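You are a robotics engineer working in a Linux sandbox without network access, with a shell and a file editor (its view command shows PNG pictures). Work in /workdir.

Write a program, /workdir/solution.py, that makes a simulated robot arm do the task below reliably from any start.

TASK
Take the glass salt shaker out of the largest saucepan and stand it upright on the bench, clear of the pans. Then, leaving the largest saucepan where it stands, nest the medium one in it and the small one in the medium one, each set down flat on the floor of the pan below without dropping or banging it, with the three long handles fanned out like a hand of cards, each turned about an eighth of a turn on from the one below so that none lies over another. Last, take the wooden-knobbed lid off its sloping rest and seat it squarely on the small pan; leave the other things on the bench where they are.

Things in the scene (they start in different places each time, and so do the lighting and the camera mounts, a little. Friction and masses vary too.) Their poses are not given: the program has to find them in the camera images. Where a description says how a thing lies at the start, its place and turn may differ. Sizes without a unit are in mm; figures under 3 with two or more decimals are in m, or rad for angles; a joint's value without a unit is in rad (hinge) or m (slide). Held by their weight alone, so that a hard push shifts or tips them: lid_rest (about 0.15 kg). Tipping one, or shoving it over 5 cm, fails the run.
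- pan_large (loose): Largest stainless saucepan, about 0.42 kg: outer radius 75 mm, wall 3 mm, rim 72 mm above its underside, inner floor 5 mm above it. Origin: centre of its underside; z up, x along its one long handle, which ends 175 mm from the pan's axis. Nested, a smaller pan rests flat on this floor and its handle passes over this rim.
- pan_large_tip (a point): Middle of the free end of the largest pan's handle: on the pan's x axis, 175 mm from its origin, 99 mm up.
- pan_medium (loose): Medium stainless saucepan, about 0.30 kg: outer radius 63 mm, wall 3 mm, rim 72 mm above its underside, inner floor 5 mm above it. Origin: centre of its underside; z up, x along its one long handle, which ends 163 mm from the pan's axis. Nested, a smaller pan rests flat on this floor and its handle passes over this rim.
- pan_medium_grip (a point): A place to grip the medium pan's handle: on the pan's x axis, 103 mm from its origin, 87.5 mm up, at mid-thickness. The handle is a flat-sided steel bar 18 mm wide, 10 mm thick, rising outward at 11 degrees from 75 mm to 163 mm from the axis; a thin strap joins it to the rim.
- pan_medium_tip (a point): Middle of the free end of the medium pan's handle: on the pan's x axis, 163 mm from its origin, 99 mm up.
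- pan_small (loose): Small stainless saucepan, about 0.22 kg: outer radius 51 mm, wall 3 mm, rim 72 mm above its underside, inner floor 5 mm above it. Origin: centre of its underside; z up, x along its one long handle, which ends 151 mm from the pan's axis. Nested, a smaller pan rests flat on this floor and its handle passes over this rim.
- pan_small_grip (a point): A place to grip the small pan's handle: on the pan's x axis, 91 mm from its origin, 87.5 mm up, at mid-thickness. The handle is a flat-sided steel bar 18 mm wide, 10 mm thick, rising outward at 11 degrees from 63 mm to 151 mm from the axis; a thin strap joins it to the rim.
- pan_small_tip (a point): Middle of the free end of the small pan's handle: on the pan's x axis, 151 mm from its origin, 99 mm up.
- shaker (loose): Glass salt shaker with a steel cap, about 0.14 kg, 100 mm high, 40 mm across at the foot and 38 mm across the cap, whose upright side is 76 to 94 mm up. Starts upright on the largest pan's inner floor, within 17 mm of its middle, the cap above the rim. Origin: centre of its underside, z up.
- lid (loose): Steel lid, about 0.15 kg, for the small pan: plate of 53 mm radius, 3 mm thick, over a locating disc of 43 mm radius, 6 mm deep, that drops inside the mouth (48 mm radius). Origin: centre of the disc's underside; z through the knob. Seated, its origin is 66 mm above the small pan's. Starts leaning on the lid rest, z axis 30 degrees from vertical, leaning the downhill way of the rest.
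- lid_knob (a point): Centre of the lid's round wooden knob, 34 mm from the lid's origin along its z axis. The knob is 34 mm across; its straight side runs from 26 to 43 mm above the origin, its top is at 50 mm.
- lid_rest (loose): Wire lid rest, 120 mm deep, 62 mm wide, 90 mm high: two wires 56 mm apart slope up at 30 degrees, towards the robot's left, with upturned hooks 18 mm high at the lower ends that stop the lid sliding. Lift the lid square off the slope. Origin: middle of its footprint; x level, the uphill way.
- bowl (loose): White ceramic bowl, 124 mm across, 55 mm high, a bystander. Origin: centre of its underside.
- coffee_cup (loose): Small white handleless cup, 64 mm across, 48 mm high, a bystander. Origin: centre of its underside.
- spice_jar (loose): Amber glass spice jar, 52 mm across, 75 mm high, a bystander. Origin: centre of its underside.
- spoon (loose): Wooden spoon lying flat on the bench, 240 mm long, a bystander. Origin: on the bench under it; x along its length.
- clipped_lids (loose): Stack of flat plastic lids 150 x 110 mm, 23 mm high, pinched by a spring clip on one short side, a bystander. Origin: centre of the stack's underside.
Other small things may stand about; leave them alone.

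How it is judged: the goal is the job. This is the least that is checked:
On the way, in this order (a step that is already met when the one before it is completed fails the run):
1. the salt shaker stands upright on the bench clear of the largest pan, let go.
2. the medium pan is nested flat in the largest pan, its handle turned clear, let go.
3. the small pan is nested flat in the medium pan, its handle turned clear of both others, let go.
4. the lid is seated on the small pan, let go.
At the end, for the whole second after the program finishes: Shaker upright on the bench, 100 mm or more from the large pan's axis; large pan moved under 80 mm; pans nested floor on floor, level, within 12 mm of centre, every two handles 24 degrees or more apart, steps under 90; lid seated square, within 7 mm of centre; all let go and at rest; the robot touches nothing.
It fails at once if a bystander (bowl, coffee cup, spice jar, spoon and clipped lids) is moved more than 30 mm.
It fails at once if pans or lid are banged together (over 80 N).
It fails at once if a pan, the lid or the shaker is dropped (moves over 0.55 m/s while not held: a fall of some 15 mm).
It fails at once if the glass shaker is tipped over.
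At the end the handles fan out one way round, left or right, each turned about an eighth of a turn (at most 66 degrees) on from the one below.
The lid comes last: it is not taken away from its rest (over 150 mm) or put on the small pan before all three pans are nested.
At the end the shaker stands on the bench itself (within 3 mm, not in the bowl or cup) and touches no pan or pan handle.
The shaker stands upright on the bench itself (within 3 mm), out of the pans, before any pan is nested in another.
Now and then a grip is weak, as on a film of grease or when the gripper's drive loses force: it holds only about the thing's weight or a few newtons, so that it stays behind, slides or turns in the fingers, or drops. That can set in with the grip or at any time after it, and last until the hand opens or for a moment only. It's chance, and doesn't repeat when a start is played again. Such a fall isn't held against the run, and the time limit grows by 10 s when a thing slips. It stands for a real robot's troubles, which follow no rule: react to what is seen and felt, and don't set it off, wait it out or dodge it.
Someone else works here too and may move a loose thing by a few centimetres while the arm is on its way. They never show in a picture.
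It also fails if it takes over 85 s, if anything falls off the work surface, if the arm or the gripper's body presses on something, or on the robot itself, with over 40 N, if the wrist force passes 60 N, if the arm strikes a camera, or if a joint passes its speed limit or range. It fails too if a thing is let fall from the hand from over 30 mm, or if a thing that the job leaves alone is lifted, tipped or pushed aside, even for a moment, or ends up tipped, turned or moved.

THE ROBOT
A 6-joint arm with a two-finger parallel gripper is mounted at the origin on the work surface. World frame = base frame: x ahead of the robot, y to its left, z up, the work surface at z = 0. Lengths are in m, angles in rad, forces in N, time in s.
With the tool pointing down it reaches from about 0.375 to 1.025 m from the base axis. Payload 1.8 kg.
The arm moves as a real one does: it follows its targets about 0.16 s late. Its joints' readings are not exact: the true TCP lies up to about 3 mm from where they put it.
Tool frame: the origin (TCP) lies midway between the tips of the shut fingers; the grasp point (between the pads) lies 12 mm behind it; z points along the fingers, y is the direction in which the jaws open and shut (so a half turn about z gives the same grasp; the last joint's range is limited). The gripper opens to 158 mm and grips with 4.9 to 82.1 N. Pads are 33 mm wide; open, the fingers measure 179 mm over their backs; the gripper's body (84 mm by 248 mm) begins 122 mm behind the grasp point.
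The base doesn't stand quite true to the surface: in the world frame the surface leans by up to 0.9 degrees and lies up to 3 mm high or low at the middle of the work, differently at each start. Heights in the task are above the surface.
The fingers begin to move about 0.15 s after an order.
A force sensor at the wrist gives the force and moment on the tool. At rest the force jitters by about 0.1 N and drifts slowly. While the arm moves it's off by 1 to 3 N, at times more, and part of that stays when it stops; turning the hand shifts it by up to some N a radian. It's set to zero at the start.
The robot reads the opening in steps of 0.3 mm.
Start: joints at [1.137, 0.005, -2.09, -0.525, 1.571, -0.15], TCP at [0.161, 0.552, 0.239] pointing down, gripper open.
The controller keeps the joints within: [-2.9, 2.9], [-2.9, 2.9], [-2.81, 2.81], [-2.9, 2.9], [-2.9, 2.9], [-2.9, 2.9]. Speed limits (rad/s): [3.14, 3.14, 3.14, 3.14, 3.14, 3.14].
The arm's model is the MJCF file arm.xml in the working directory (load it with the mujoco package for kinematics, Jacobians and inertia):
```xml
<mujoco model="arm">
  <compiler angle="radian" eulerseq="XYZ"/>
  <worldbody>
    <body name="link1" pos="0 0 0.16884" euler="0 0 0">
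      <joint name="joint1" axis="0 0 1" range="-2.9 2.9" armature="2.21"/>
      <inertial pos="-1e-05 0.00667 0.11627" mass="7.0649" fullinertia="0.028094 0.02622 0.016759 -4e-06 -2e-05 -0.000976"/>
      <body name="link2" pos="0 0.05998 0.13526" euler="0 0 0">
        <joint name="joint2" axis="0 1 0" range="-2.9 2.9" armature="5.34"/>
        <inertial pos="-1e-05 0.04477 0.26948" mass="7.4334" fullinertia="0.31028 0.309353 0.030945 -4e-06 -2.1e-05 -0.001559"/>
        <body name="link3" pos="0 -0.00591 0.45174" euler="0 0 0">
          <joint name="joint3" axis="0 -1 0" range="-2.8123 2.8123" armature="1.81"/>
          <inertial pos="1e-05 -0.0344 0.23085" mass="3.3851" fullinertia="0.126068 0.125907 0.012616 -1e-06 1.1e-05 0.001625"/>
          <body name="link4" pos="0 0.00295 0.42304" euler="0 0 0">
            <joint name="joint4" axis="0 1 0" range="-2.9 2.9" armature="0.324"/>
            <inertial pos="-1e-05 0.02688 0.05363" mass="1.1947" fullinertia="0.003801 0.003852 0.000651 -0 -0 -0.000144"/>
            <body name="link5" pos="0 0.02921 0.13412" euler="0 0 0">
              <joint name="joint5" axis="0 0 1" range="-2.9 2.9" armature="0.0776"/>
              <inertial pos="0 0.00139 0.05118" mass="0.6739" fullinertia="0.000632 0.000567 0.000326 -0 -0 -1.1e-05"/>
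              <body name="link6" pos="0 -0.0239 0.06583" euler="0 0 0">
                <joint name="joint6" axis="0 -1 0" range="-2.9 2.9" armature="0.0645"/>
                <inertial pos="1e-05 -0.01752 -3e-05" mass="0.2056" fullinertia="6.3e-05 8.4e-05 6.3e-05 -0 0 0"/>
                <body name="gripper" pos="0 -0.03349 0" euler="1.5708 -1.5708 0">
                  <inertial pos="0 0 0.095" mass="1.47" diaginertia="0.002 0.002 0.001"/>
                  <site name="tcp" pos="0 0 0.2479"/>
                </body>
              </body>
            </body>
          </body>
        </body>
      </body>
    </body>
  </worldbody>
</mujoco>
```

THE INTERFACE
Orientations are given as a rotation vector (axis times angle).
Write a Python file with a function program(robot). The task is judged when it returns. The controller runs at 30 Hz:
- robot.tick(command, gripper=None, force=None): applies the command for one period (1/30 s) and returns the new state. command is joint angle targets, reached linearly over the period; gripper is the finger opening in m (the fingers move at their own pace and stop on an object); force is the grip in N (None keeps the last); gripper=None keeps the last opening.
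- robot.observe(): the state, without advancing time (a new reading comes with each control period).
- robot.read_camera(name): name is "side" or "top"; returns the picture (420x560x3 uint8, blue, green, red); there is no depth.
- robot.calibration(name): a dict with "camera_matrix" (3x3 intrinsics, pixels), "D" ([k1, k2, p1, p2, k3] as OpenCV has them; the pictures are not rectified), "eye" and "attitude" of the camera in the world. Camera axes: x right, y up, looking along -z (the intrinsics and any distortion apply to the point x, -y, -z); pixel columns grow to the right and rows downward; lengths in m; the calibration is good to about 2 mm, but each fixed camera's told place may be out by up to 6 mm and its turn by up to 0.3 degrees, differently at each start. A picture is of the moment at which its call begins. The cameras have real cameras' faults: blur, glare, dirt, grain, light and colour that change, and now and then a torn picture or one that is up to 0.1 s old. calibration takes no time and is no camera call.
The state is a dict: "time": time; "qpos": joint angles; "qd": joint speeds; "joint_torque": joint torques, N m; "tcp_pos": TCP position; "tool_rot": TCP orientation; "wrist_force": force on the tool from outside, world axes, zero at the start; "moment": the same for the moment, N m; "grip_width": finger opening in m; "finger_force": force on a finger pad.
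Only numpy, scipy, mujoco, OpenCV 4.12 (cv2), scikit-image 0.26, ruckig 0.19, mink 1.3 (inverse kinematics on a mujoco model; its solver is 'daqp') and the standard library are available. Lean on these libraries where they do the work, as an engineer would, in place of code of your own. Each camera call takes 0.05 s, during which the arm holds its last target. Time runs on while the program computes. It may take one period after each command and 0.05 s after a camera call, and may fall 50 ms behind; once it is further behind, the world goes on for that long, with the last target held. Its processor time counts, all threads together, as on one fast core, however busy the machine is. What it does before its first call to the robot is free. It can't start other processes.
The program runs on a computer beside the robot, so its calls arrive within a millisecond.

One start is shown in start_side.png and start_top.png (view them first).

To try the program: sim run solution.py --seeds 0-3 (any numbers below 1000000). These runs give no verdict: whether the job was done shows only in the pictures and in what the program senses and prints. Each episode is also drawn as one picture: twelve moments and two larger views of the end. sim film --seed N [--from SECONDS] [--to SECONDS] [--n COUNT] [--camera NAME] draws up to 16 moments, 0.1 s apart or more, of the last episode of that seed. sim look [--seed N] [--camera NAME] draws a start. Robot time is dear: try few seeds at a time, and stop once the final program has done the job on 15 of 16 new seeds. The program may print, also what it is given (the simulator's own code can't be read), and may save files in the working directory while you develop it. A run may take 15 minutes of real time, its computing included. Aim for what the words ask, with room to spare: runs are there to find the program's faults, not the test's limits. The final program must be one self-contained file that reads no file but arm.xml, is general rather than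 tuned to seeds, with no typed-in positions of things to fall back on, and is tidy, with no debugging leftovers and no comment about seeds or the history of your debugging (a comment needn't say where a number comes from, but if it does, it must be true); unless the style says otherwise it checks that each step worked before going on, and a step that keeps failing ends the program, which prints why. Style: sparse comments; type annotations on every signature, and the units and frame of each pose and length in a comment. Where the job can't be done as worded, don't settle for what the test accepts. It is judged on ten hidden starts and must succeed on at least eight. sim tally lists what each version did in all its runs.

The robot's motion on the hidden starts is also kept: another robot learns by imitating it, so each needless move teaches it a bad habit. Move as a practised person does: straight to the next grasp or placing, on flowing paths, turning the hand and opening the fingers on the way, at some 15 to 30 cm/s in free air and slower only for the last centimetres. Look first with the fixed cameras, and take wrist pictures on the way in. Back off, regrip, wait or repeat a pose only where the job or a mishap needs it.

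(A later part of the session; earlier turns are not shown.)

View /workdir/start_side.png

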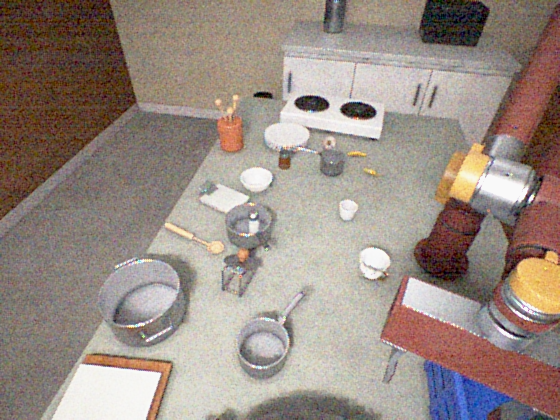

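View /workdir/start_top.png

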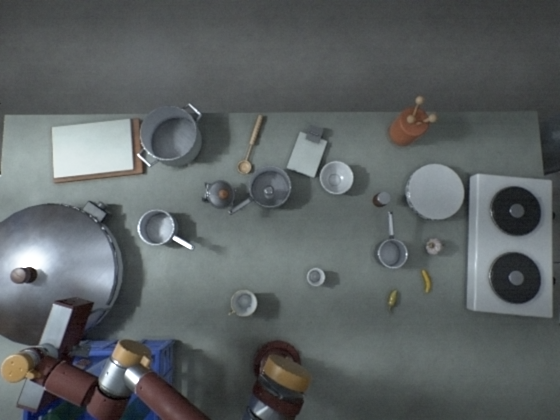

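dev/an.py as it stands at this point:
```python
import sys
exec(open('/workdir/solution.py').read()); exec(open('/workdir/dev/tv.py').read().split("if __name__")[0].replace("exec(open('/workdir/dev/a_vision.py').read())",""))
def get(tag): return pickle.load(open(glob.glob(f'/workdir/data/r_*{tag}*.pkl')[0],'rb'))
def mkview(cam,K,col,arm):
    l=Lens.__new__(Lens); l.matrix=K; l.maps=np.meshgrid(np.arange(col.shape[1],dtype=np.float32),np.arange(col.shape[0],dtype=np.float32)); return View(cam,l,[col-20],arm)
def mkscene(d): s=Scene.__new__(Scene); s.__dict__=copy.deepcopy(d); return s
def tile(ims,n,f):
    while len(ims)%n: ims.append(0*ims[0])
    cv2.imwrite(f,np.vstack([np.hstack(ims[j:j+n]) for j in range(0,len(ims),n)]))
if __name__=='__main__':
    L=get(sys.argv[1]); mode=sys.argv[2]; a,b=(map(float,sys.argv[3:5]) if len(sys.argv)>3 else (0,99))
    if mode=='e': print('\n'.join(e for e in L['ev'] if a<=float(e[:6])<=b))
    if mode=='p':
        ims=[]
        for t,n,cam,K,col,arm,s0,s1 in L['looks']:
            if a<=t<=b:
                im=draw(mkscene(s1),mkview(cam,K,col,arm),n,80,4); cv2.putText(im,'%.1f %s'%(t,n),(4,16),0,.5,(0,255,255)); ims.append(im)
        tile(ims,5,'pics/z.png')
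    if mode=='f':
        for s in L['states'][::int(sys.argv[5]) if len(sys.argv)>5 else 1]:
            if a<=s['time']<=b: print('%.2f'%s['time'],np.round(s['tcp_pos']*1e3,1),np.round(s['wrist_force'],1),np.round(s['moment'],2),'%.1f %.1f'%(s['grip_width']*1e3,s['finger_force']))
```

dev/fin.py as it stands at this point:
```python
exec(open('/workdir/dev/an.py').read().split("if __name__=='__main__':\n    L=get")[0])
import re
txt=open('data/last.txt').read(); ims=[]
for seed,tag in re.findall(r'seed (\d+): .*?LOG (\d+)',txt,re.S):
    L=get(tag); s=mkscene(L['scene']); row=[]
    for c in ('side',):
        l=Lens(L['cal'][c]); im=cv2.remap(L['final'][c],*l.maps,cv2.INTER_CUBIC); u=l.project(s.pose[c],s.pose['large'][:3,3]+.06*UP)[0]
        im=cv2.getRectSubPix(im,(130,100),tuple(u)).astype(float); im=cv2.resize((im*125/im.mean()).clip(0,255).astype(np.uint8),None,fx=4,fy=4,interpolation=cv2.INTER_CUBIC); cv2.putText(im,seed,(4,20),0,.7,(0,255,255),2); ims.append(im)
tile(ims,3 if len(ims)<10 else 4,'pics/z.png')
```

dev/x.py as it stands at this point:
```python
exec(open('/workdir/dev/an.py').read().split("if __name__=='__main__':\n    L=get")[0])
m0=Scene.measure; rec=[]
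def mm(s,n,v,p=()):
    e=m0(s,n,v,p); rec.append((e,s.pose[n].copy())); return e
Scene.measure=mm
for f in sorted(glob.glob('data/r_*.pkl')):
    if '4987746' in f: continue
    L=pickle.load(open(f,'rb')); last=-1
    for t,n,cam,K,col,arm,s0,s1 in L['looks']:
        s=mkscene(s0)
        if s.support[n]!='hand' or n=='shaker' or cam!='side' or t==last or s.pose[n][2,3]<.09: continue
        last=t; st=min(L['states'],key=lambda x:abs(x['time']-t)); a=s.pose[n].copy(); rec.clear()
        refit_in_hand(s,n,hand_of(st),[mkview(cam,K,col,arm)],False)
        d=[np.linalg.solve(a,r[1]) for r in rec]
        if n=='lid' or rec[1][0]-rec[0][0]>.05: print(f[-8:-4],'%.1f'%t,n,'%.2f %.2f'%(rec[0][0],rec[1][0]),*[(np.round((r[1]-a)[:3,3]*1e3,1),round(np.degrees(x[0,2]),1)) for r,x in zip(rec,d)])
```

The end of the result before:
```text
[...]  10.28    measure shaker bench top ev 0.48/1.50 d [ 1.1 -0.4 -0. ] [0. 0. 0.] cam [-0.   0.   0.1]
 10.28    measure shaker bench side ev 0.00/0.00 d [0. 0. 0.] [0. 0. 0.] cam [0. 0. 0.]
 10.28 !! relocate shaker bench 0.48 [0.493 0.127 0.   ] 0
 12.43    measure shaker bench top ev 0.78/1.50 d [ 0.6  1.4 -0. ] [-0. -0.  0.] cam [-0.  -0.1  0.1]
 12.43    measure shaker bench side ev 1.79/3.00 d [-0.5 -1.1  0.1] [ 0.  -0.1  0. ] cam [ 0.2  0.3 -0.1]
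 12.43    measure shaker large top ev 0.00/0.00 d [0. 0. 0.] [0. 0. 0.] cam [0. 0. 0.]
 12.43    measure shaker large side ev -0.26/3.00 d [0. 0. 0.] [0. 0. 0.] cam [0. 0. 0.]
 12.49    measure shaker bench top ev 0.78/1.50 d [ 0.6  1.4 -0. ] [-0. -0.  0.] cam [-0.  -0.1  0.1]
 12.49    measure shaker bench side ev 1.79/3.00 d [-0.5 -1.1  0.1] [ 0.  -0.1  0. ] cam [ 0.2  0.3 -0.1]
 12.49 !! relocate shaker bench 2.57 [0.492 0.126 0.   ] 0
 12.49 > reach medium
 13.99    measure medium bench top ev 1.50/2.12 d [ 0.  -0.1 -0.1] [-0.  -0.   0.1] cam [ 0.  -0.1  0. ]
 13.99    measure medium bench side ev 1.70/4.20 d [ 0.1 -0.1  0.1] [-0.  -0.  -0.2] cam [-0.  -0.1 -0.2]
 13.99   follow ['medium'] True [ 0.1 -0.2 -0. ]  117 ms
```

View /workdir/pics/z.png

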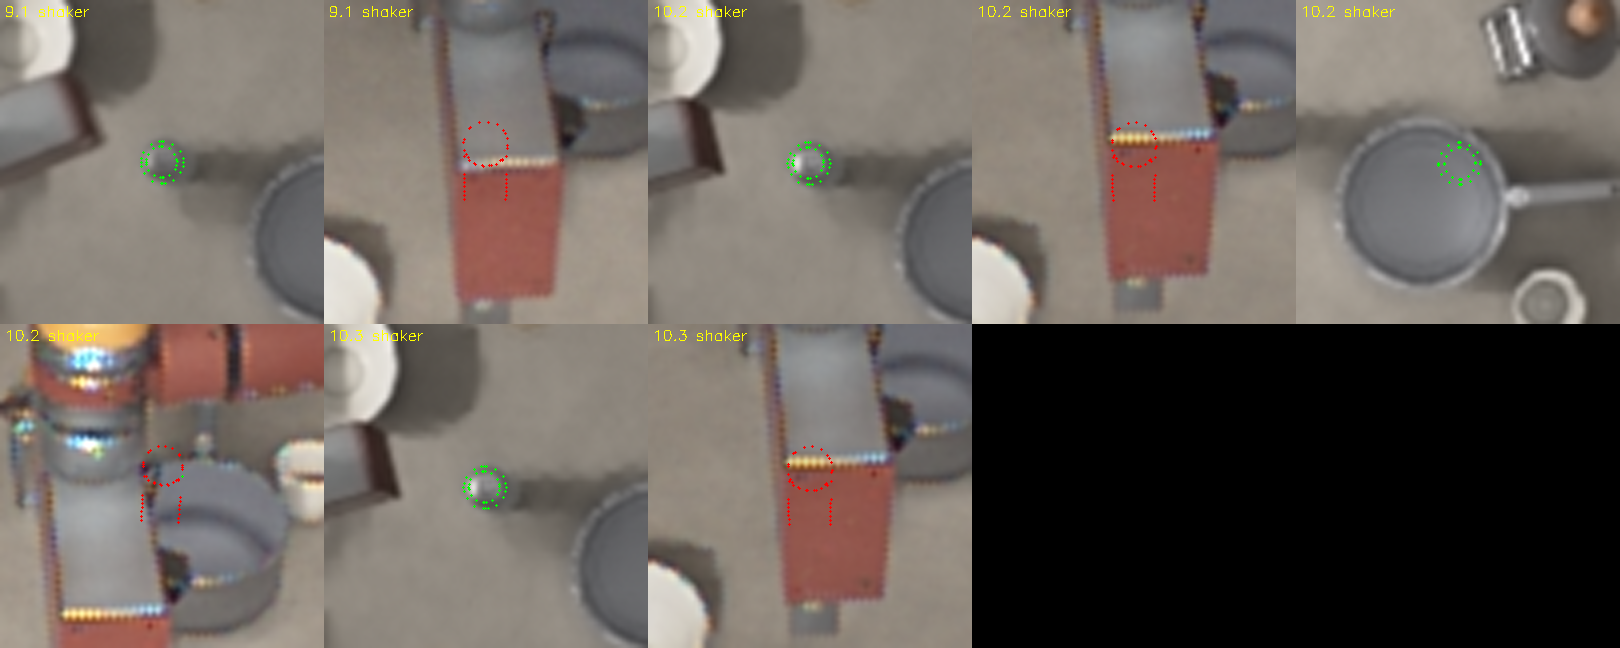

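```bash
cd /workdir && python dev/an.py 688303351924 p 10 15.5; cat > /tmp/q.py <<'E'
import sys; tag,a,b=sys.argv[1],float(sys.argv[2]),float(sys.argv[3]); __name__='x'
exec(open('/workdir/dev/an.py').read())
L=get(tag); m=mujoco.MjModel.from_xml_path('/workdir/arm.xml'); d=mujoco.MjData(m)
for s in L['states'][::2]:
    if a<=s['time']<=b:
        d.qpos[:]=s['cmd']; mujoco.mj_kinematics(m,d); h=hand_of(s)
        print('%.2f'%s['time'],np.round(d.site_xpos[0]*1e3,1),np.round(s['tcp_pos']*1e3,1),np.round(np.degrees(h[:2,2]),1),round(np.degrees(yaw_of(h)),1),np.round(s['wrist_force'],1))
for t,n,cam,K,col,arm,s0,s1 in L['looks']:
    if a<=t<=b: print(t,n,cam,np.round(s1['pose'][n][:3,3]*1e3,1),np.round(np.degrees(s1['pose'][n][:2,2]),1))
E
python /tmp/q.py 688303351924 12 17
```

View /workdir/pics/z.png

```text
12.00 [480.2 -48.9 195.7] [456.3 -92.7 192.4] [ 0.  -0.3] 42.3 [ 0.5 -0.4 -3.7]
12.12 [490.  -26.7 195.6] [467.9 -65.2 191.8] [-0.2 -0.3] 42.0 [ 1.   0.5 -4.1]
12.18 [497.  -11.1 194.9] [474.  -50.3 191.4] [-0.4 -0.4] 41.8 [-1.  -1.2 -2.7]
12.25 [503.3   2.9 192.5] [481.7 -33.4 191.3] [-0.3 -0.2] 41.5 [ 1.3  0.8 -3.7]
12.32 [508.4  14.2 188.2] [489.2 -17.9 191.1] [-0.3 -0.3] 41.3 [-0.  -0.6 -3.4]
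12.38 [512.   22.3 182.9] [496.1  -3.9 189.4] [-0.2 -0.3] 41.1 [ 0.5  0.6 -3. ]
12.45 [514.2  27.3 178. ] [501.4   8.3 185.7] [-0.2 -0.3] 41.0 [ 0.3  1.7 -2. ]
12.52 [515.2  29.5 174.7] [504.9  17.2 180.7] [-0.3 -0.3] 40.9 [ 0.2  1.9 -2.9]
12.58 [515.5  30.1 173.4] [507.5  23.3 175.8] [-0.4 -0.3] 40.8 [-0.2  1.2 -4.4]
12.65 [515.5  30.1 173.2] [509.8  26.4 172.9] [-0.4 -0.4] 40.8 [ 0.1  0.6 -4.7]
12.72 [515.5  30.1 173.2] [511.8  28.  171.9] [-0.2 -0.5] 40.8 [-0.2 -0.3 -3.7]
12.78 [515.5  30.1 173.2] [513.4  28.8 172.2] [-0.1 -0.6] 40.8 [ 0.  -0.1 -3.8]
12.95 [515.6  30.1 171.7] [515.1  29.8 173.1] [ 0.2 -0.7] 41.0 [ 0.9  0.6 -3.6]
13.02 [515.7  30.1 168.2] [515.4  29.3 173.1] [ 0.1 -0.7] 40.9 [ 0.  -1.6 -3.4]
13.08 [515.8  30.1 162.3] [515.9  30.4 172.1] [ 0.1 -0.7] 41.0 [-0.8 -0.3 -3. ]
13.15 [515.8  30.1 154.9] [516.6  30.1 169.4] [-0.  -0.9] 41.1 [-0.3 -0.5 -3.2]
13.22 [515.8  30.1 146.9] [518.8  29.8 165.9] [ 0.  -0.9] 41.1 [-0.7 -0.2 -3.7]
13.28 [515.8  30.1 138.9] [520.8  29.7 160.8] [ 0.2 -1. ] 41.2 [ 0.4 -0.4 -2.4]
13.35 [515.8  30.1 130.9] [519.8  29.7 152.2] [ 0.1 -1. ] 41.2 [-0.4  0.2 -2.6]
13.42 [520.   30.2 148.4] [522.7  29.9 147.6] [ 0.5 -1.1] 41.1 [-8.8  5.1 21.1]
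13.48 [520.   30.2 148.4] [527.8  27.7 145.8] [ 1.1 -1.4] 41.3 [10.5 -5.5  3.9]
13.55 [520.   30.2 148.4] [517.6  29.2 139. ] [-0.3 -1.2] 41.2 [-5.9 -1.8 -7.7]
13.62 [520.   30.2 148.4] [518.4  32.4 141.7] [-0.3 -0.6] 41.2 [ 0.7  4.3 -6. ]
13.68 [520.   30.2 148.4] [521.2  28.7 146.6] [ 0.2 -1.2] 41.1 [-1.5 -2.  -1.8]
13.75 [520.   30.2 148.4] [520.9  31.3 147.1] [ 0.2 -0.9] 41.2 [ 1.   2.5 -3.5]
14.02 [520.   30.2 148.8] [519.7  29.9 147.8] [ 0.1 -1. ] 41.2 [-0.1 -1.4 -3.8]
14.08 [520.   30.2 150.6] [519.7  30.9 147.9] [ 0.1 -0.9] 41.2 [ 0.   0.6 -3.6]
14.15 [520.   30.2 155.2] [519.5  30.1 148.4] [ 0. -1.] 41.1 [-0.2 -0.8 -3.7]
14.22 [520.   30.2 163. ] [519.2  30.6 150. ] [-0.  -0.9] 41.1 [-0.3 -0.3 -4.3]
14.28 [520.   30.2 173.2] [518.8  30.5 153.7] [-0.1 -0.9] 41.1 [-1.  -0.6 -4.8]
14.35 [520.   30.2 184.5] [518.8  30.3 160.6] [-0.1 -1. ] 41.1 [-0.5 -1.1 -4.9]
14.47 [519.7  30.3 206.3] [519.3  30.3 178.6] [-0. -1.] 41.1 [-0.7 -0.4 -4.9]
14.58 [519.3  30.7 211.7] [520.8  30.5 198.1] [ 0.1 -1. ] 41.0 [ 0.6  0.7 -2.4]
14.65 [518.6  31.  208.9] [520.8  29.5 206. ] [-0.4 -1.5] 41.0 [-0.8 -1.9 -1.3]
14.72 [517.7  31.2 201.7] [520.9  30.  210.8] [-1.2 -2.1] 40.9 [ 1.1  0.3 -2.6]
14.78 [517.1  31.3 193.1] [521.   30.1 212.6] [-2. -3.] 40.9 [-1.3 -0.5 -0.6]
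14.85 [516.9  31.3 185.5] [521.7  30.6 208.9] [-2.9 -3.8] 40.9 [ 1.  -0.9 -0.6]
14.92 [516.8  31.3 179.5] [519.5  30.8 199.3] [-4.1 -4.5] 41.0 [ 0.8  0.6 -3. ]
14.98 [516.8  31.3 175.8] [515.9  31.5 188.9] [-5.3 -4.8] 41.1 [-1.8  1.  -4.8]
15.05 [516.8  31.3 174.4] [516.1  31.4 182.5] [-5.6 -5. ] 41.2 [-0.6  0.5 -4.5]
15.12 [516.8  31.3 174.2] [517.4  31.  179. ] [-5.5 -5.1] 41.1 [ 0.4 -0.9 -3.9]
15.18 [516.8  31.3 174.2] [517.2  31.3 176.4] [-5.5 -5.2] 41.2 [ 0.4 -0.2 -4. ]
15.25 [516.8  31.3 174.2] [516.9  31.3 175.1] [-5.6 -5.2] 41.2 [-0.4 -0.4 -4. ]
15.42 [516.9  31.4 173.7] [517.5  31.3 175.2] [-5.4 -5.2] 41.2 [-0.3 -0.3 -3.2]
15.48 [517.   31.6 171.4] [517.2  31.3 174.9] [-5.4 -5.3] 41.2 [-0.6 -0.2 -3.3]
15.55 [517.1  31.7 166.8] [517.3  31.4 174.2] [-5.5 -5.3] 41.2 [-0.5 -0.5 -2.3]
15.62 [517.1  31.7 160.1] [517.5  31.7 171.9] [-5.6 -5.4] 41.2 [-0.6 -0.8 -2.4]
15.68 [517.1  31.7 152.3] [518.3  31.8 168.3] [-5.6 -5.4] 41.3 [-0.1  0.  -2.3]
15.75 [517.1  31.7 144.3] [518.4  31.7 162.4] [-5.6 -5.5] 41.3 [-0.5 -0.8 -2.6]
15.82 [517.1  31.7 136.3] [517.6  31.8 154.3] [-5.8 -5.5] 41.3 [-0.   0.5 -3.1]
15.88 [517.1  31.7 128.3] [516.8  31.9 145.9] [-5.9 -5.5] 41.3 [-0.8 -0.4 -4.7]
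15.95 [517.1  31.7 120.3] [516.8  31.8 138. ] [-5.9 -5.5] 41.3 [-1.8 -0.7 -3. ]
16.02 [517.1  31.7 112.3] [517.1  31.8 130.2] [-5.9 -5.5] 41.3 [-0.4 -0.7 -2.5]
16.08 [517.1  31.7 104.3] [517.1  31.8 122.2] [-5.9 -5.5] 41.3 [-0.5 -0.7 -3.2]
16.15 [517.1  31.7  97. ] [517.1  31.8 114.2] [-5.9 -5.5] 41.3 [ 0.5 -0.6 -3.3]
16.22 [517.1  31.7  91.5] [517.1  31.8 106.3] [-5.9 -5.5] 41.3 [-0.1 -0.3 -3.1]
16.28 [517.1  31.7  88.6] [516.9  31.8  98.8] [-6.  -5.5] 41.3 [-0.6 -0.6 -3.6]
16.35 [517.1  31.7  87.2] [516.4  32.   92.8] [-6.  -5.4] 41.3 [-0.4 -0.9 -4.6]
16.42 [517.1  31.7  85.8] [516.5  32.1  89.3] [-6.  -5.4] 41.3 [-0.4 -0.6 -4.5]
16.48 [517.1  31.7  84.5] [517.1  31.7  87.7] [-5.9 -5.5] 41.3 [ 0.1 -0.7 -3.5]
16.55 [517.1  31.7  83.2] [517.6  31.5  86.6] [-5.8 -5.5] 41.3 [ 0.2 -0.5 -3.3]
16.62 [517.1  31.7  81.8] [517.7  31.6  85.4] [-5.8 -5.5] 41.3 [-0.3 -0.3 -3.8]
16.68 [517.1  31.7  80.5] [517.6  31.5  84. ] [-5.8 -5.5] 41.3 [-0.4 -0.3 -3.2]
16.75 [517.1  31.7  79.2] [517.5  31.6  82.6] [-5.8 -5.5] 41.3 [-0.2  0.1 -3.1]
16.82 [517.8  31.6  82.2] [518.4  31.4  82.2] [-5.7 -5.6] 41.3 [-1.6  0.9  4.9]
16.88 [517.8  31.6  82.2] [519.3  31.2  82. ] [-5.6 -5.6] 41.2 [-2.1  1.3  8.5]
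16.95 [517.8  31.6  82.2] [519.2  31.2  82.1] [-5.6 -5.6] 41.3 [-0.2 -0.3  1.1]
12.05 large top [438.1 -37.9  -1. ] [-0.5  0.5]
12.05 large side [438.1 -37.9  -0.9] [-0.5  0.6]
12.8833 medium side [435.7 -38.3  94.3] [-0.8  0.1]
12.8833 medium side [437.  -37.2  94.8] [-0.8  0. ]
12.8833 large side [438.1 -38.   -0.9] [-0.5  0.6]
13.9833 medium top [442.4 -37.1  69.2] [-0.9  0.4]
13.9833 medium side [443.7 -35.8  66.4] [-1.6 -0.1]
13.9833 medium top [449.  -32.3  57.7] [-5.5 -3.6]
13.9833 medium side [450.  -31.7  56.3] [-6.1 -3.9]
14.5167 large top [438.  -37.8  -1. ] [-0.5  0.6]
14.5167 large side [438.5 -37.7  -1.1] [-0.5  0.6]
15.3833 medium side [438.9 -37.5  96.4] [-0.8  0.2]
15.3833 medium side [439.  -36.8  97.7] [-0.3  0.7]
15.3833 large side [438.7 -37.5  -1.1] [-0.5  0.6]
```

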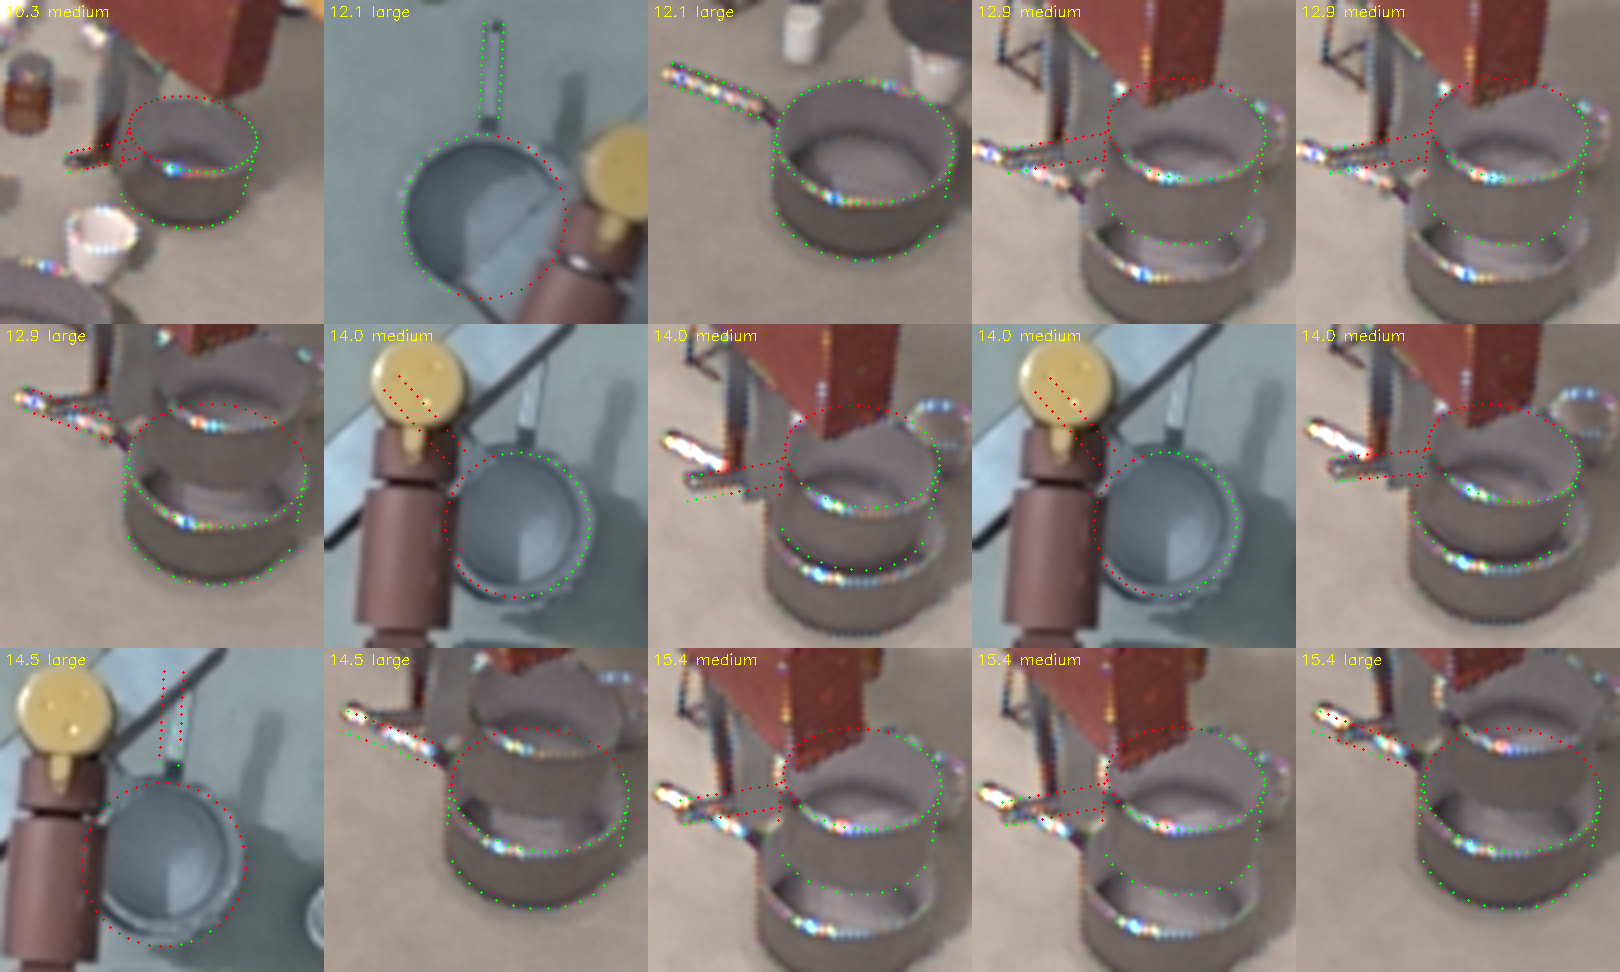

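```bash
cd /workdir && cat > /tmp/q2.py <<'E'
import sys; __name__='x'
exec(open('/workdir/dev/an.py').read())
import os
m=mujoco.MjModel.from_xml_path('/workdir/arm.xml'); d=mujoco.MjData(m)
np.set_printoptions(linewidth=200,suppress=True)
for f in sorted(glob.glob('data/r_*.pkl'),key=os.path.getmtime):
    L=pickle.load(open(f,'rb'))
    for e in L['ev']:
        if '> set_down' in e and 'shaker' not in e:
            t0=float(e[:6]); S=[s for s in L['states'] if t0<s['time']<t0+.9]; out=[]
            for s in S[::3]:
                d.qpos[:]=s['cmd']; mujoco.mj_kinematics(m,d); c=np.eye(4); c[:3,:3]=d.site_xmat[0].reshape(3,3); c[:3,3]=d.site_xpos[0]
                h=pose_of(s['tcp_pos'],s['tool_rot']); p=np.array([0,0,.075 if 'lid' not in e else .02])
                dv=(apply(h,p)-apply(c,p))[0]; r=c[:2,3]/np.linalg.norm(c[:2,3])
                out.append('%4.1f/%4.1f'%(dv[:2]@r*1e3,(r[0]*dv[1]-r[1]*dv[0])*1e3))
            print(f[7:12],e[18:].ljust(7),'r%.2f'%np.linalg.norm(c[:2,3]),' '.join(out))
L=get('688303351924')
for s in L['states']:
    if 12.6<s['time']<13.45: print('%.2f'%s['time'],np.round(s['cmd']*1e3,1)-np.round(L['states'][0]['cmd']*0), np.round((s['qpos']-s['cmd'])*1e3,1),np.round(s['qd']*1e3),np.round(s['joint_torque'],1))
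E
python /tmp/q2.py
```

```text
60019 medium  r0.46  0.5/ 0.6  1.5/ 1.8  1.9/ 2.1  1.3/ 2.2  0.2/ 1.8 -0.1/ 1.8  0.1/ 1.8  0.2/ 1.7  0.2/ 1.8
60019 small   r0.49 -1.8/ 2.2 -2.7/ 2.3  0.2/ 2.3  0.9/ 1.1  0.7/ 0.9  0.9/ 0.5  1.0/ 0.5  1.2/ 0.5  1.2/ 0.5
60019 lid     r0.57  0.4/ 0.3  0.7/-0.8  0.9/-1.5  0.6/-0.6 -0.4/-0.4 -1.2/-0.2 -0.5/-0.1  0.4/-0.3  0.3/-0.1
87934 medium  r0.54  0.4/ 0.2  0.7/-0.8  1.4/-0.4  1.5/-0.5  0.2/-0.2 -0.6/-0.1 -0.3/-0.2 -0.2/-0.2 -0.2/-0.2
87934 small   r0.52 -0.5/-1.1  0.7/-0.5  1.2/-0.3  5.4/-0.8  4.2/-0.4  2.0/-0.3  3.0/-0.4  3.0/-0.3  2.9/-0.4
87934 lid     r0.62  0.6/ 0.2 -0.3/ 0.7  0.7/ 0.4  0.8/-0.3 -0.5/-0.2 -1.3/-0.2 -0.5/-0.3  0.4/-0.4  0.3/-0.2
88237 medium  r0.46 -2.0/-2.5 -0.8/-1.5  1.8/-1.2  3.5/-0.6  1.2/-0.3  1.0/-0.3  1.3/ 0.2  1.1/ 0.4  1.3/ 0.7
88237 small   r0.39 -0.6/ 1.2 -0.7/ 0.2  1.0/-0.5  1.1/-0.7  0.2/-0.6  0.0/-0.6  0.1/-0.7  0.3/-0.7  0.4/-0.8
88237 lid     r0.46  1.3/-0.5  1.4/ 0.8  1.5/ 0.7  1.0/ 0.7 -0.2/ 0.9 -1.0/ 1.1 -0.4/ 0.9  0.4/ 0.8  0.3/ 0.7
88249 medium  r0.55  0.1/-0.4 -0.5/-0.4 -0.7/ 0.1  1.7/-0.3  1.2/-0.1 -0.2/ 0.1  0.3/ 0.0  0.4/ 0.0  0.3/ 0.0
88249 small   r0.49 -0.5/ 1.4 -0.0/-0.4  1.4/-0.4  1.3/-0.3  0.1/-0.1 -0.2/-0.0 -0.0/-0.1  0.1/-0.1  0.1/-0.1
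88249 lid     r0.46  1.1/-1.3  0.6/-0.9  1.2/-0.4  1.0/-0.1 -0.2/ 0.1 -1.0/ 0.2 -0.4/ 0.1  0.4/-0.0  0.3/-0.0
88629 medium  r0.47 -1.9/ 2.4 -1.0/ 1.6  3.2/ 0.1  5.2/-0.8  1.8/-0.3  2.0/-0.4  2.4/-0.5  2.4/-0.5  2.6/-0.6
88629 small   r0.53 -0.3/-0.8 -1.0/ 0.7  0.5/ 0.9  1.2/ 0.8  0.1/ 0.8 -0.2/ 0.9 -0.0/ 0.8  0.0/ 0.8  0.0/ 0.8
88629 lid     r0.57  0.8/-0.4  0.9/ 0.2  1.0/ 0.3  0.7/ 0.7 -0.4/ 1.2 -1.2/ 1.4 -0.4/ 1.5  0.4/ 1.4  0.9/ 1.0
04412 medium  r0.52  0.8/-0.7  2.3/-1.8  2.9/-1.8  1.7/-1.0  0.2/-0.6 -0.3/-0.6 -0.2/-0.6 -0.1/-0.6 -0.1/-0.6
04412 small   r0.46  0.0/ 1.0  0.8/ 0.9  1.3/ 0.1  1.2/-0.1  0.3/-0.1 -0.0/-0.1  0.1/-0.1  0.2/-0.2  0.2/-0.2
04412 lid     r0.44  1.3/-0.6  0.9/ 0.9  1.2/ 0.9  0.9/ 0.8 -0.3/ 1.0 -1.1/ 1.2 -0.4/ 1.1  0.3/ 0.9  0.2/ 0.9
04612 medium  r0.54 -0.6/-0.7  0.0/-0.4  3.7/-1.0  5.4/-1.4  1.5/-0.7  1.1/-0.7  1.7/-0.8  1.6/-0.7  1.7/-0.8
04612 small   r0.50  0.3/ 0.9  0.9/ 1.4  1.4/ 1.3  1.4/ 1.1  0.3/ 0.8 -0.1/ 0.8  0.1/ 0.8  0.2/ 0.7  0.2/ 0.7
04612 lid     r0.43  1.4/-0.1  1.4/-1.6  1.4/-1.8  1.0/-1.1 -0.2/-0.7 -1.0/-0.3 -0.4/-0.2  0.3/-0.3  0.3/-0.3
44333 medium  r0.44  0.3/-0.3 -0.2/-1.3  0.7/-1.5  1.1/-0.4  0.2/-0.3  0.0/-0.2  0.2/-0.2  0.3/-0.3  0.4/-0.3
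44333 small   r0.40  0.2/ 0.4  1.6/ 0.8  1.7/ 0.0  3.4/-0.7  3.3/-0.7  2.1/-0.6  2.6/-0.8  2.9/-0.8  3.1/-0.9
44333 lid     r0.50  1.5/-1.4  1.8/-1.6  1.5/-1.7  1.0/-0.5 -0.2/-0.2 -1.1/ 0.2 -0.5/ 0.3  0.6/ 0.1  0.6/-0.2
48919 medium  r0.56  0.4/ 1.7  0.7/ 1.4  0.5/ 0.1  1.1/ 0.1 -0.3/-0.2 -1.4/-0.1 -1.0/-0.2 -0.9/-0.2 -0.9/-0.2
48919 small   r0.50  0.8/-0.7  1.7/-0.7  1.3/-0.6  1.2/-0.7  0.1/-0.1 -0.3/-0.1 -0.2/-0.1 -0.1/-0.1 -0.1/-0.2
48919 lid     r0.44  0.9/-0.7  0.7/-0.8  1.0/-0.8  0.8/-0.4 -0.3/-0.0 -1.0/ 0.3 -0.4/ 0.3  0.4/ 0.3  0.3/ 0.3
55302 medium  r0.69 -1.4/-0.0 -2.0/-1.9 -1.3/-2.0  1.5/-1.7  1.9/-1.7 -0.4/-1.2 -0.3/-1.3  0.3/-1.3  0.1/-1.4
55302 small   r0.69 -0.3/-1.0  1.2/-0.6  2.0/-0.4  5.1/-0.4  3.7/-0.3  0.1/ 0.2  0.3/ 0.2  0.7/ 0.3  0.2/ 0.3
55302 lid     r0.60  1.2/ 0.9  1.1/ 0.5  1.2/ 0.1  0.9/-0.0 -0.3/ 0.0 -1.2/ 0.1 -0.5/ 0.0  0.5/-0.2  0.3/-0.1
94371 medium  r0.48 -1.6/ 0.7 -1.4/ 1.6  0.0/ 0.8  4.2/-0.3  2.8/-0.3  1.4/-0.1  2.2/-0.3  2.2/-0.3  2.2/-0.3
94371 small   r0.53  1.1/-0.3  0.8/-0.1  1.3/ 0.2  1.4/ 0.3  0.6/ 0.3  0.5/ 0.3  0.6/ 0.3  0.7/ 0.3  0.9/ 0.3
94371 lid     r0.59  0.7/-0.7  0.3/ 0.1  1.0/-0.0  0.9/-0.0  0.1/ 0.4 -0.4/-0.7  1.7/ 0.2  1.3/ 0.6 -0.4/ 1.7
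94371 lid     r0.59  0.6/-0.2  0.7/-0.2  0.9/-0.0  0.8/-0.0 -0.3/ 0.1 -1.2/ 0.2 -0.4/ 0.1  0.4/-0.0  0.3/ 0.0
05660 medium  r0.52 -0.8/ 1.2  0.8/ 1.0  2.4/ 0.7  6.1/-0.1  3.1/ 0.3  1.9/ 0.5  2.8/ 0.3  2.7/ 0.3  2.8/ 0.3
05660 small   r0.50  0.9/-1.0  0.1/ 1.1 -0.4/ 4.0 -1.1/ 7.7 -1.7/ 7.0 -0.9/ 4.8  0.2/ 1.8  4.2/ 1.4 -4.2/ 0.9
66982 medium  r0.56 -0.8/ 0.8 -2.0/-0.3  0.4/-0.5  1.3/-0.5  0.0/-0.2 -0.4/-0.1 -0.1/-0.2 -0.1/-0.2 -0.0/-0.2
66982 small   r0.57 -0.4/-2.5 -1.4/-1.0 -2.6/-0.4 -1.1/-0.2  3.0/-0.9  0.9/-0.4  1.0/-0.4  1.4/-0.5  1.2/-0.4
66982 lid     r0.47  1.0/-0.1  1.1/-1.3  1.2/-1.4  0.6/-1.3 -0.1/-1.1 -0.1/-1.1 -0.5/-1.1 -0.3/-1.1  0.4/-1.2
67882 medium  r0.55  0.3/ 0.6  1.1/ 0.3  1.1/ 0.2  4.0/-0.4  2.5/-0.3  0.5/-0.1  1.3/-0.3  1.4/-0.3  1.3/-0.3
67882 small   r0.51  0.8/-0.6  2.0/-0.8  1.9/-0.8  1.3/-0.7  0.2/-0.2 -0.3/-0.3 -0.1/-0.2 -0.0/-0.2 -0.0/-0.3
67882 lid     r0.45  0.6/ 0.2  0.9/-0.6  0.9/-1.1  0.5/-1.2 -0.1/-1.2 -0.2/-1.2 -0.6/-1.2 -0.2/-1.2  0.4/-1.1
68830 medium  r0.52 -0.1/ 0.7  0.1/-0.5  0.9/ 0.5  3.5/-0.4  5.4/-0.7  3.2/-0.7  3.4/-2.3 -1.9/ 2.7  1.6/-0.4
68830 medium  r0.52  0.8/-0.1  0.7/-0.2  0.6/-0.0  1.7/-0.2  0.5/ 0.1 -0.5/ 0.2 -0.1/ 0.1 -0.0/ 0.1 -0.1/ 0.1
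68830 small   r0.45 -0.1/ 0.5 -0.1/-0.3  0.9/-0.1  1.2/-0.2  0.3/ 0.0  0.0/ 0.0  0.2/ 0.0  0.3/-0.0  0.4/-0.1
68830 lid     r0.44  1.1/-0.3  1.3/ 0.5  1.2/ 0.7  0.4/ 0.7 -0.1/ 0.9 -0.2/ 1.2 -0.6/ 1.4  0.4/ 0.6  1.0/ 0.1
70624 medium  r0.50  0.6/ 0.6  1.2/ 0.5  1.4/ 0.1  1.3/-0.0  0.2/-0.0 -0.2/ 0.1 -0.0/-0.0  0.1/-0.1  0.1/-0.1
70624 small   r0.51 -0.2/-0.3 -1.7/ 0.2 -0.7/-0.1  0.7/-0.3 -0.1/-0.1 -0.4/-0.1 -0.2/-0.1 -0.1/-0.1 -0.1/-0.2
70624 lid     r0.42  1.0/-0.6  0.2/ 0.8  0.9/ 0.4  0.5/ 0.2 -0.1/ 0.2 -0.2/ 0.1 -0.6/ 0.2 -0.0/ 0.1  0.4/ 0.0
12.62 [ -102.6   -22.8 -2310.8  -721.4  1559.5  -818. ] [-13.7 -15.4  -5.6  20.1   4.  -10.6] [ 116.  172.   13. -176.  -28.  121.] [  7.  -15.   30.8  -8.6  -1.2   0.7]
12.65 [ -102.6   -22.8 -2310.9  -721.5  1559.5  -818. ] [-10.3 -10.4  -5.1  14.8   3.   -7.2] [  88.  129.   17. -146.  -33.   85.] [  7.6 -15.5  30.7  -8.5  -1.1   0.7]
12.68 [ -102.6   -22.8 -2310.9  -721.5  1559.5  -818. ] [-7.8 -6.8 -4.5 10.6  2.1 -4.8] [  63.   89.   19. -110.  -18.   60.] [  7.9 -14.9  30.4  -8.4  -1.    0.7]
12.72 [ -102.6   -22.8 -2310.9  -721.5  1559.5  -818. ] [-6.  -4.4 -3.8  7.4  1.7 -3.1] [ 46.  55.  21. -80. -10.  40.] [  8.3 -13.7  30.2  -8.3  -1.    0.7]
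12.75 [ -102.6   -22.8 -2310.9  -721.5  1559.5  -818. ] [-4.7 -2.9 -3.2  5.2  1.4 -2. ] [ 34.  33.  20. -56.  -9.  26.] [  8.4 -12.3  29.9  -8.3  -1.    0.7]
12.78 [ -102.6   -22.8 -2310.9  -721.5  1559.5  -818. ] [-3.7 -2.1 -2.5  3.6  1.1 -1.3] [ 24.  18.  18. -40.  -9.  17.] [  8.6 -11.1  29.6  -8.3  -1.    0.7]
12.92 [ -102.    -20.9 -2309.9  -720.8  1558.4  -818.1] [-2.9 -2.7 -1.8 -0.6  5.6  0.8] [ 53.  21.  51. 107. -29. 199.] [10.5 -9.5 29.8 -7.5 -0.5  0.8]
12.95 [ -101.1   -18.2 -2308.9  -720.5  1556.9  -818.2] [-1.9 -5.3 -2.8 -0.8  2.2  0.1] [  18.   -9.  -39.  -87. -121.  -58.] [ 6.9 -9.5 29.3 -8.1 -0.6  0.5]
12.98 [ -100.2   -14.4 -2308.4  -721.7  1555.4  -818.3] [-3.4 -9.4 -3.2  1.3  2.7  1.3] [-28.  10.  11.  -1.  39.  38.] [ 9.  -5.5 31.1 -8.  -0.7  0.5]
13.02 [  -99.5    -9.5 -2309.1  -725.5  1554.1  -818.4] [ -4.1 -13.2  -1.9   4.2   4.2   0.7] [ 30.  47.  35.  -1. -25.  -6.] [10.8 -4.5 30.1 -8.  -0.9  0.4]
13.05 [  -99.2    -3.8 -2311.5  -732.8  1553.6  -818.5] [ -3.3 -17.3   1.5  11.7   4.8   1. ] [30. 49. 22. -7. 22. -2.] [ 9.2 -4.8 28.7 -8.4 -0.9  0.4]
13.08 [  -99.1     2.6 -2315.1  -742.7  1553.5  -818.5] [ -2.4 -21.7   5.6  21.    5.2   1.1] [ 28.  80.  14. -41. -16.   8.] [ 8.5 -2.8 28.2 -8.6 -1.2  0.3]
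13.12 [  -99.1    10.  -2319.2  -754.2  1553.5  -818.5] [ -1.5 -25.7  10.   30.1   3.9   1. ] [  20.  118.   -0. -100.  -52.   -5.] [ 8.1 -2.2 26.1 -8.7 -1.1  0.2]
13.15 [  -99.1    18.  -2323.6  -766.6  1553.5  -818.5] [ -1.1 -29.3  14.1  38.5   2.3   1. ] [   9.  146.  -12. -141.  -43.    3.] [ 8.5 -2.9 20.9 -8.9 -0.9  0.2]
13.18 [  -99.1    26.5 -2328.   -779.6  1553.5  -818.5] [ -0.8 -32.5  18.2  45.8   1.1   1. ] [  12.  177.   -6. -203.  -23.   -1.] [ 8.9 -3.6 14.9 -9.2 -0.9  0.1]
13.22 [  -99.1    35.2 -2332.4  -792.6  1553.5  -818.5] [ -0.4 -34.9  22.1  50.5   1.    1. ] [   6.  193.  -26. -297.   10.   -4.] [ 8.8 -4.4 13.6 -9.1 -0.9  0.1]
13.25 [  -99.1    44.  -2336.7  -805.7  1553.5  -818.5] [ -0.3 -37.1  24.7  52.7   1.2   1. ] [   6.  207.  -72. -343.   -4.   -0.] [ 8.9 -4.1 12.2 -8.3 -1.  -0. ]
13.28 [  -99.1    53.  -2340.8  -818.8  1553.5  -818.5] [ -0.1 -38.8  25.8  54.3   0.7   0.9] [   6.  232. -113. -343.  -19.   -3.] [ 8.8 -3.9 12.5 -8.  -1.  -0. ]
13.32 [  -99.1    62.1 -2344.9  -832.   1553.5  -818.5] [ -0.  -39.8  25.7  56.3   0.3   0.9] [   0.  253. -136. -329.   -0.    2.] [ 8.9 -5.  13.5 -8.3 -0.9 -0. ]
13.35 [  -99.1    71.4 -2348.8  -845.2  1553.5  -818.5] [ -0.  -40.4  25.   58.3   0.2   0.9] [   5.  258. -134. -322.  -38.  -24.] [ 9.  -6.9 14.9 -8.7 -1.  -0. ]
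13.38 [  -99.1    80.8 -2352.7  -858.5  1553.5  -818.5] [  0.2 -41.4  24.5  58.2   1.4   2.1] [  36.  228.  -84. -465.  -15.   15.] [ 8.8 -7.2 15.4 -8.4 -1.  -0. ]
13.42 [  -98.9    39.4 -2328.2  -800.2  1555.   -816.3] [  1.5   6.4  -0.8 -14.3  -2.6   1.6] [  21.  182.  -30. -511.  -36.  -68.] [ 5.6  0.1 10.1 -7.3 -0.7 -0. ]
```

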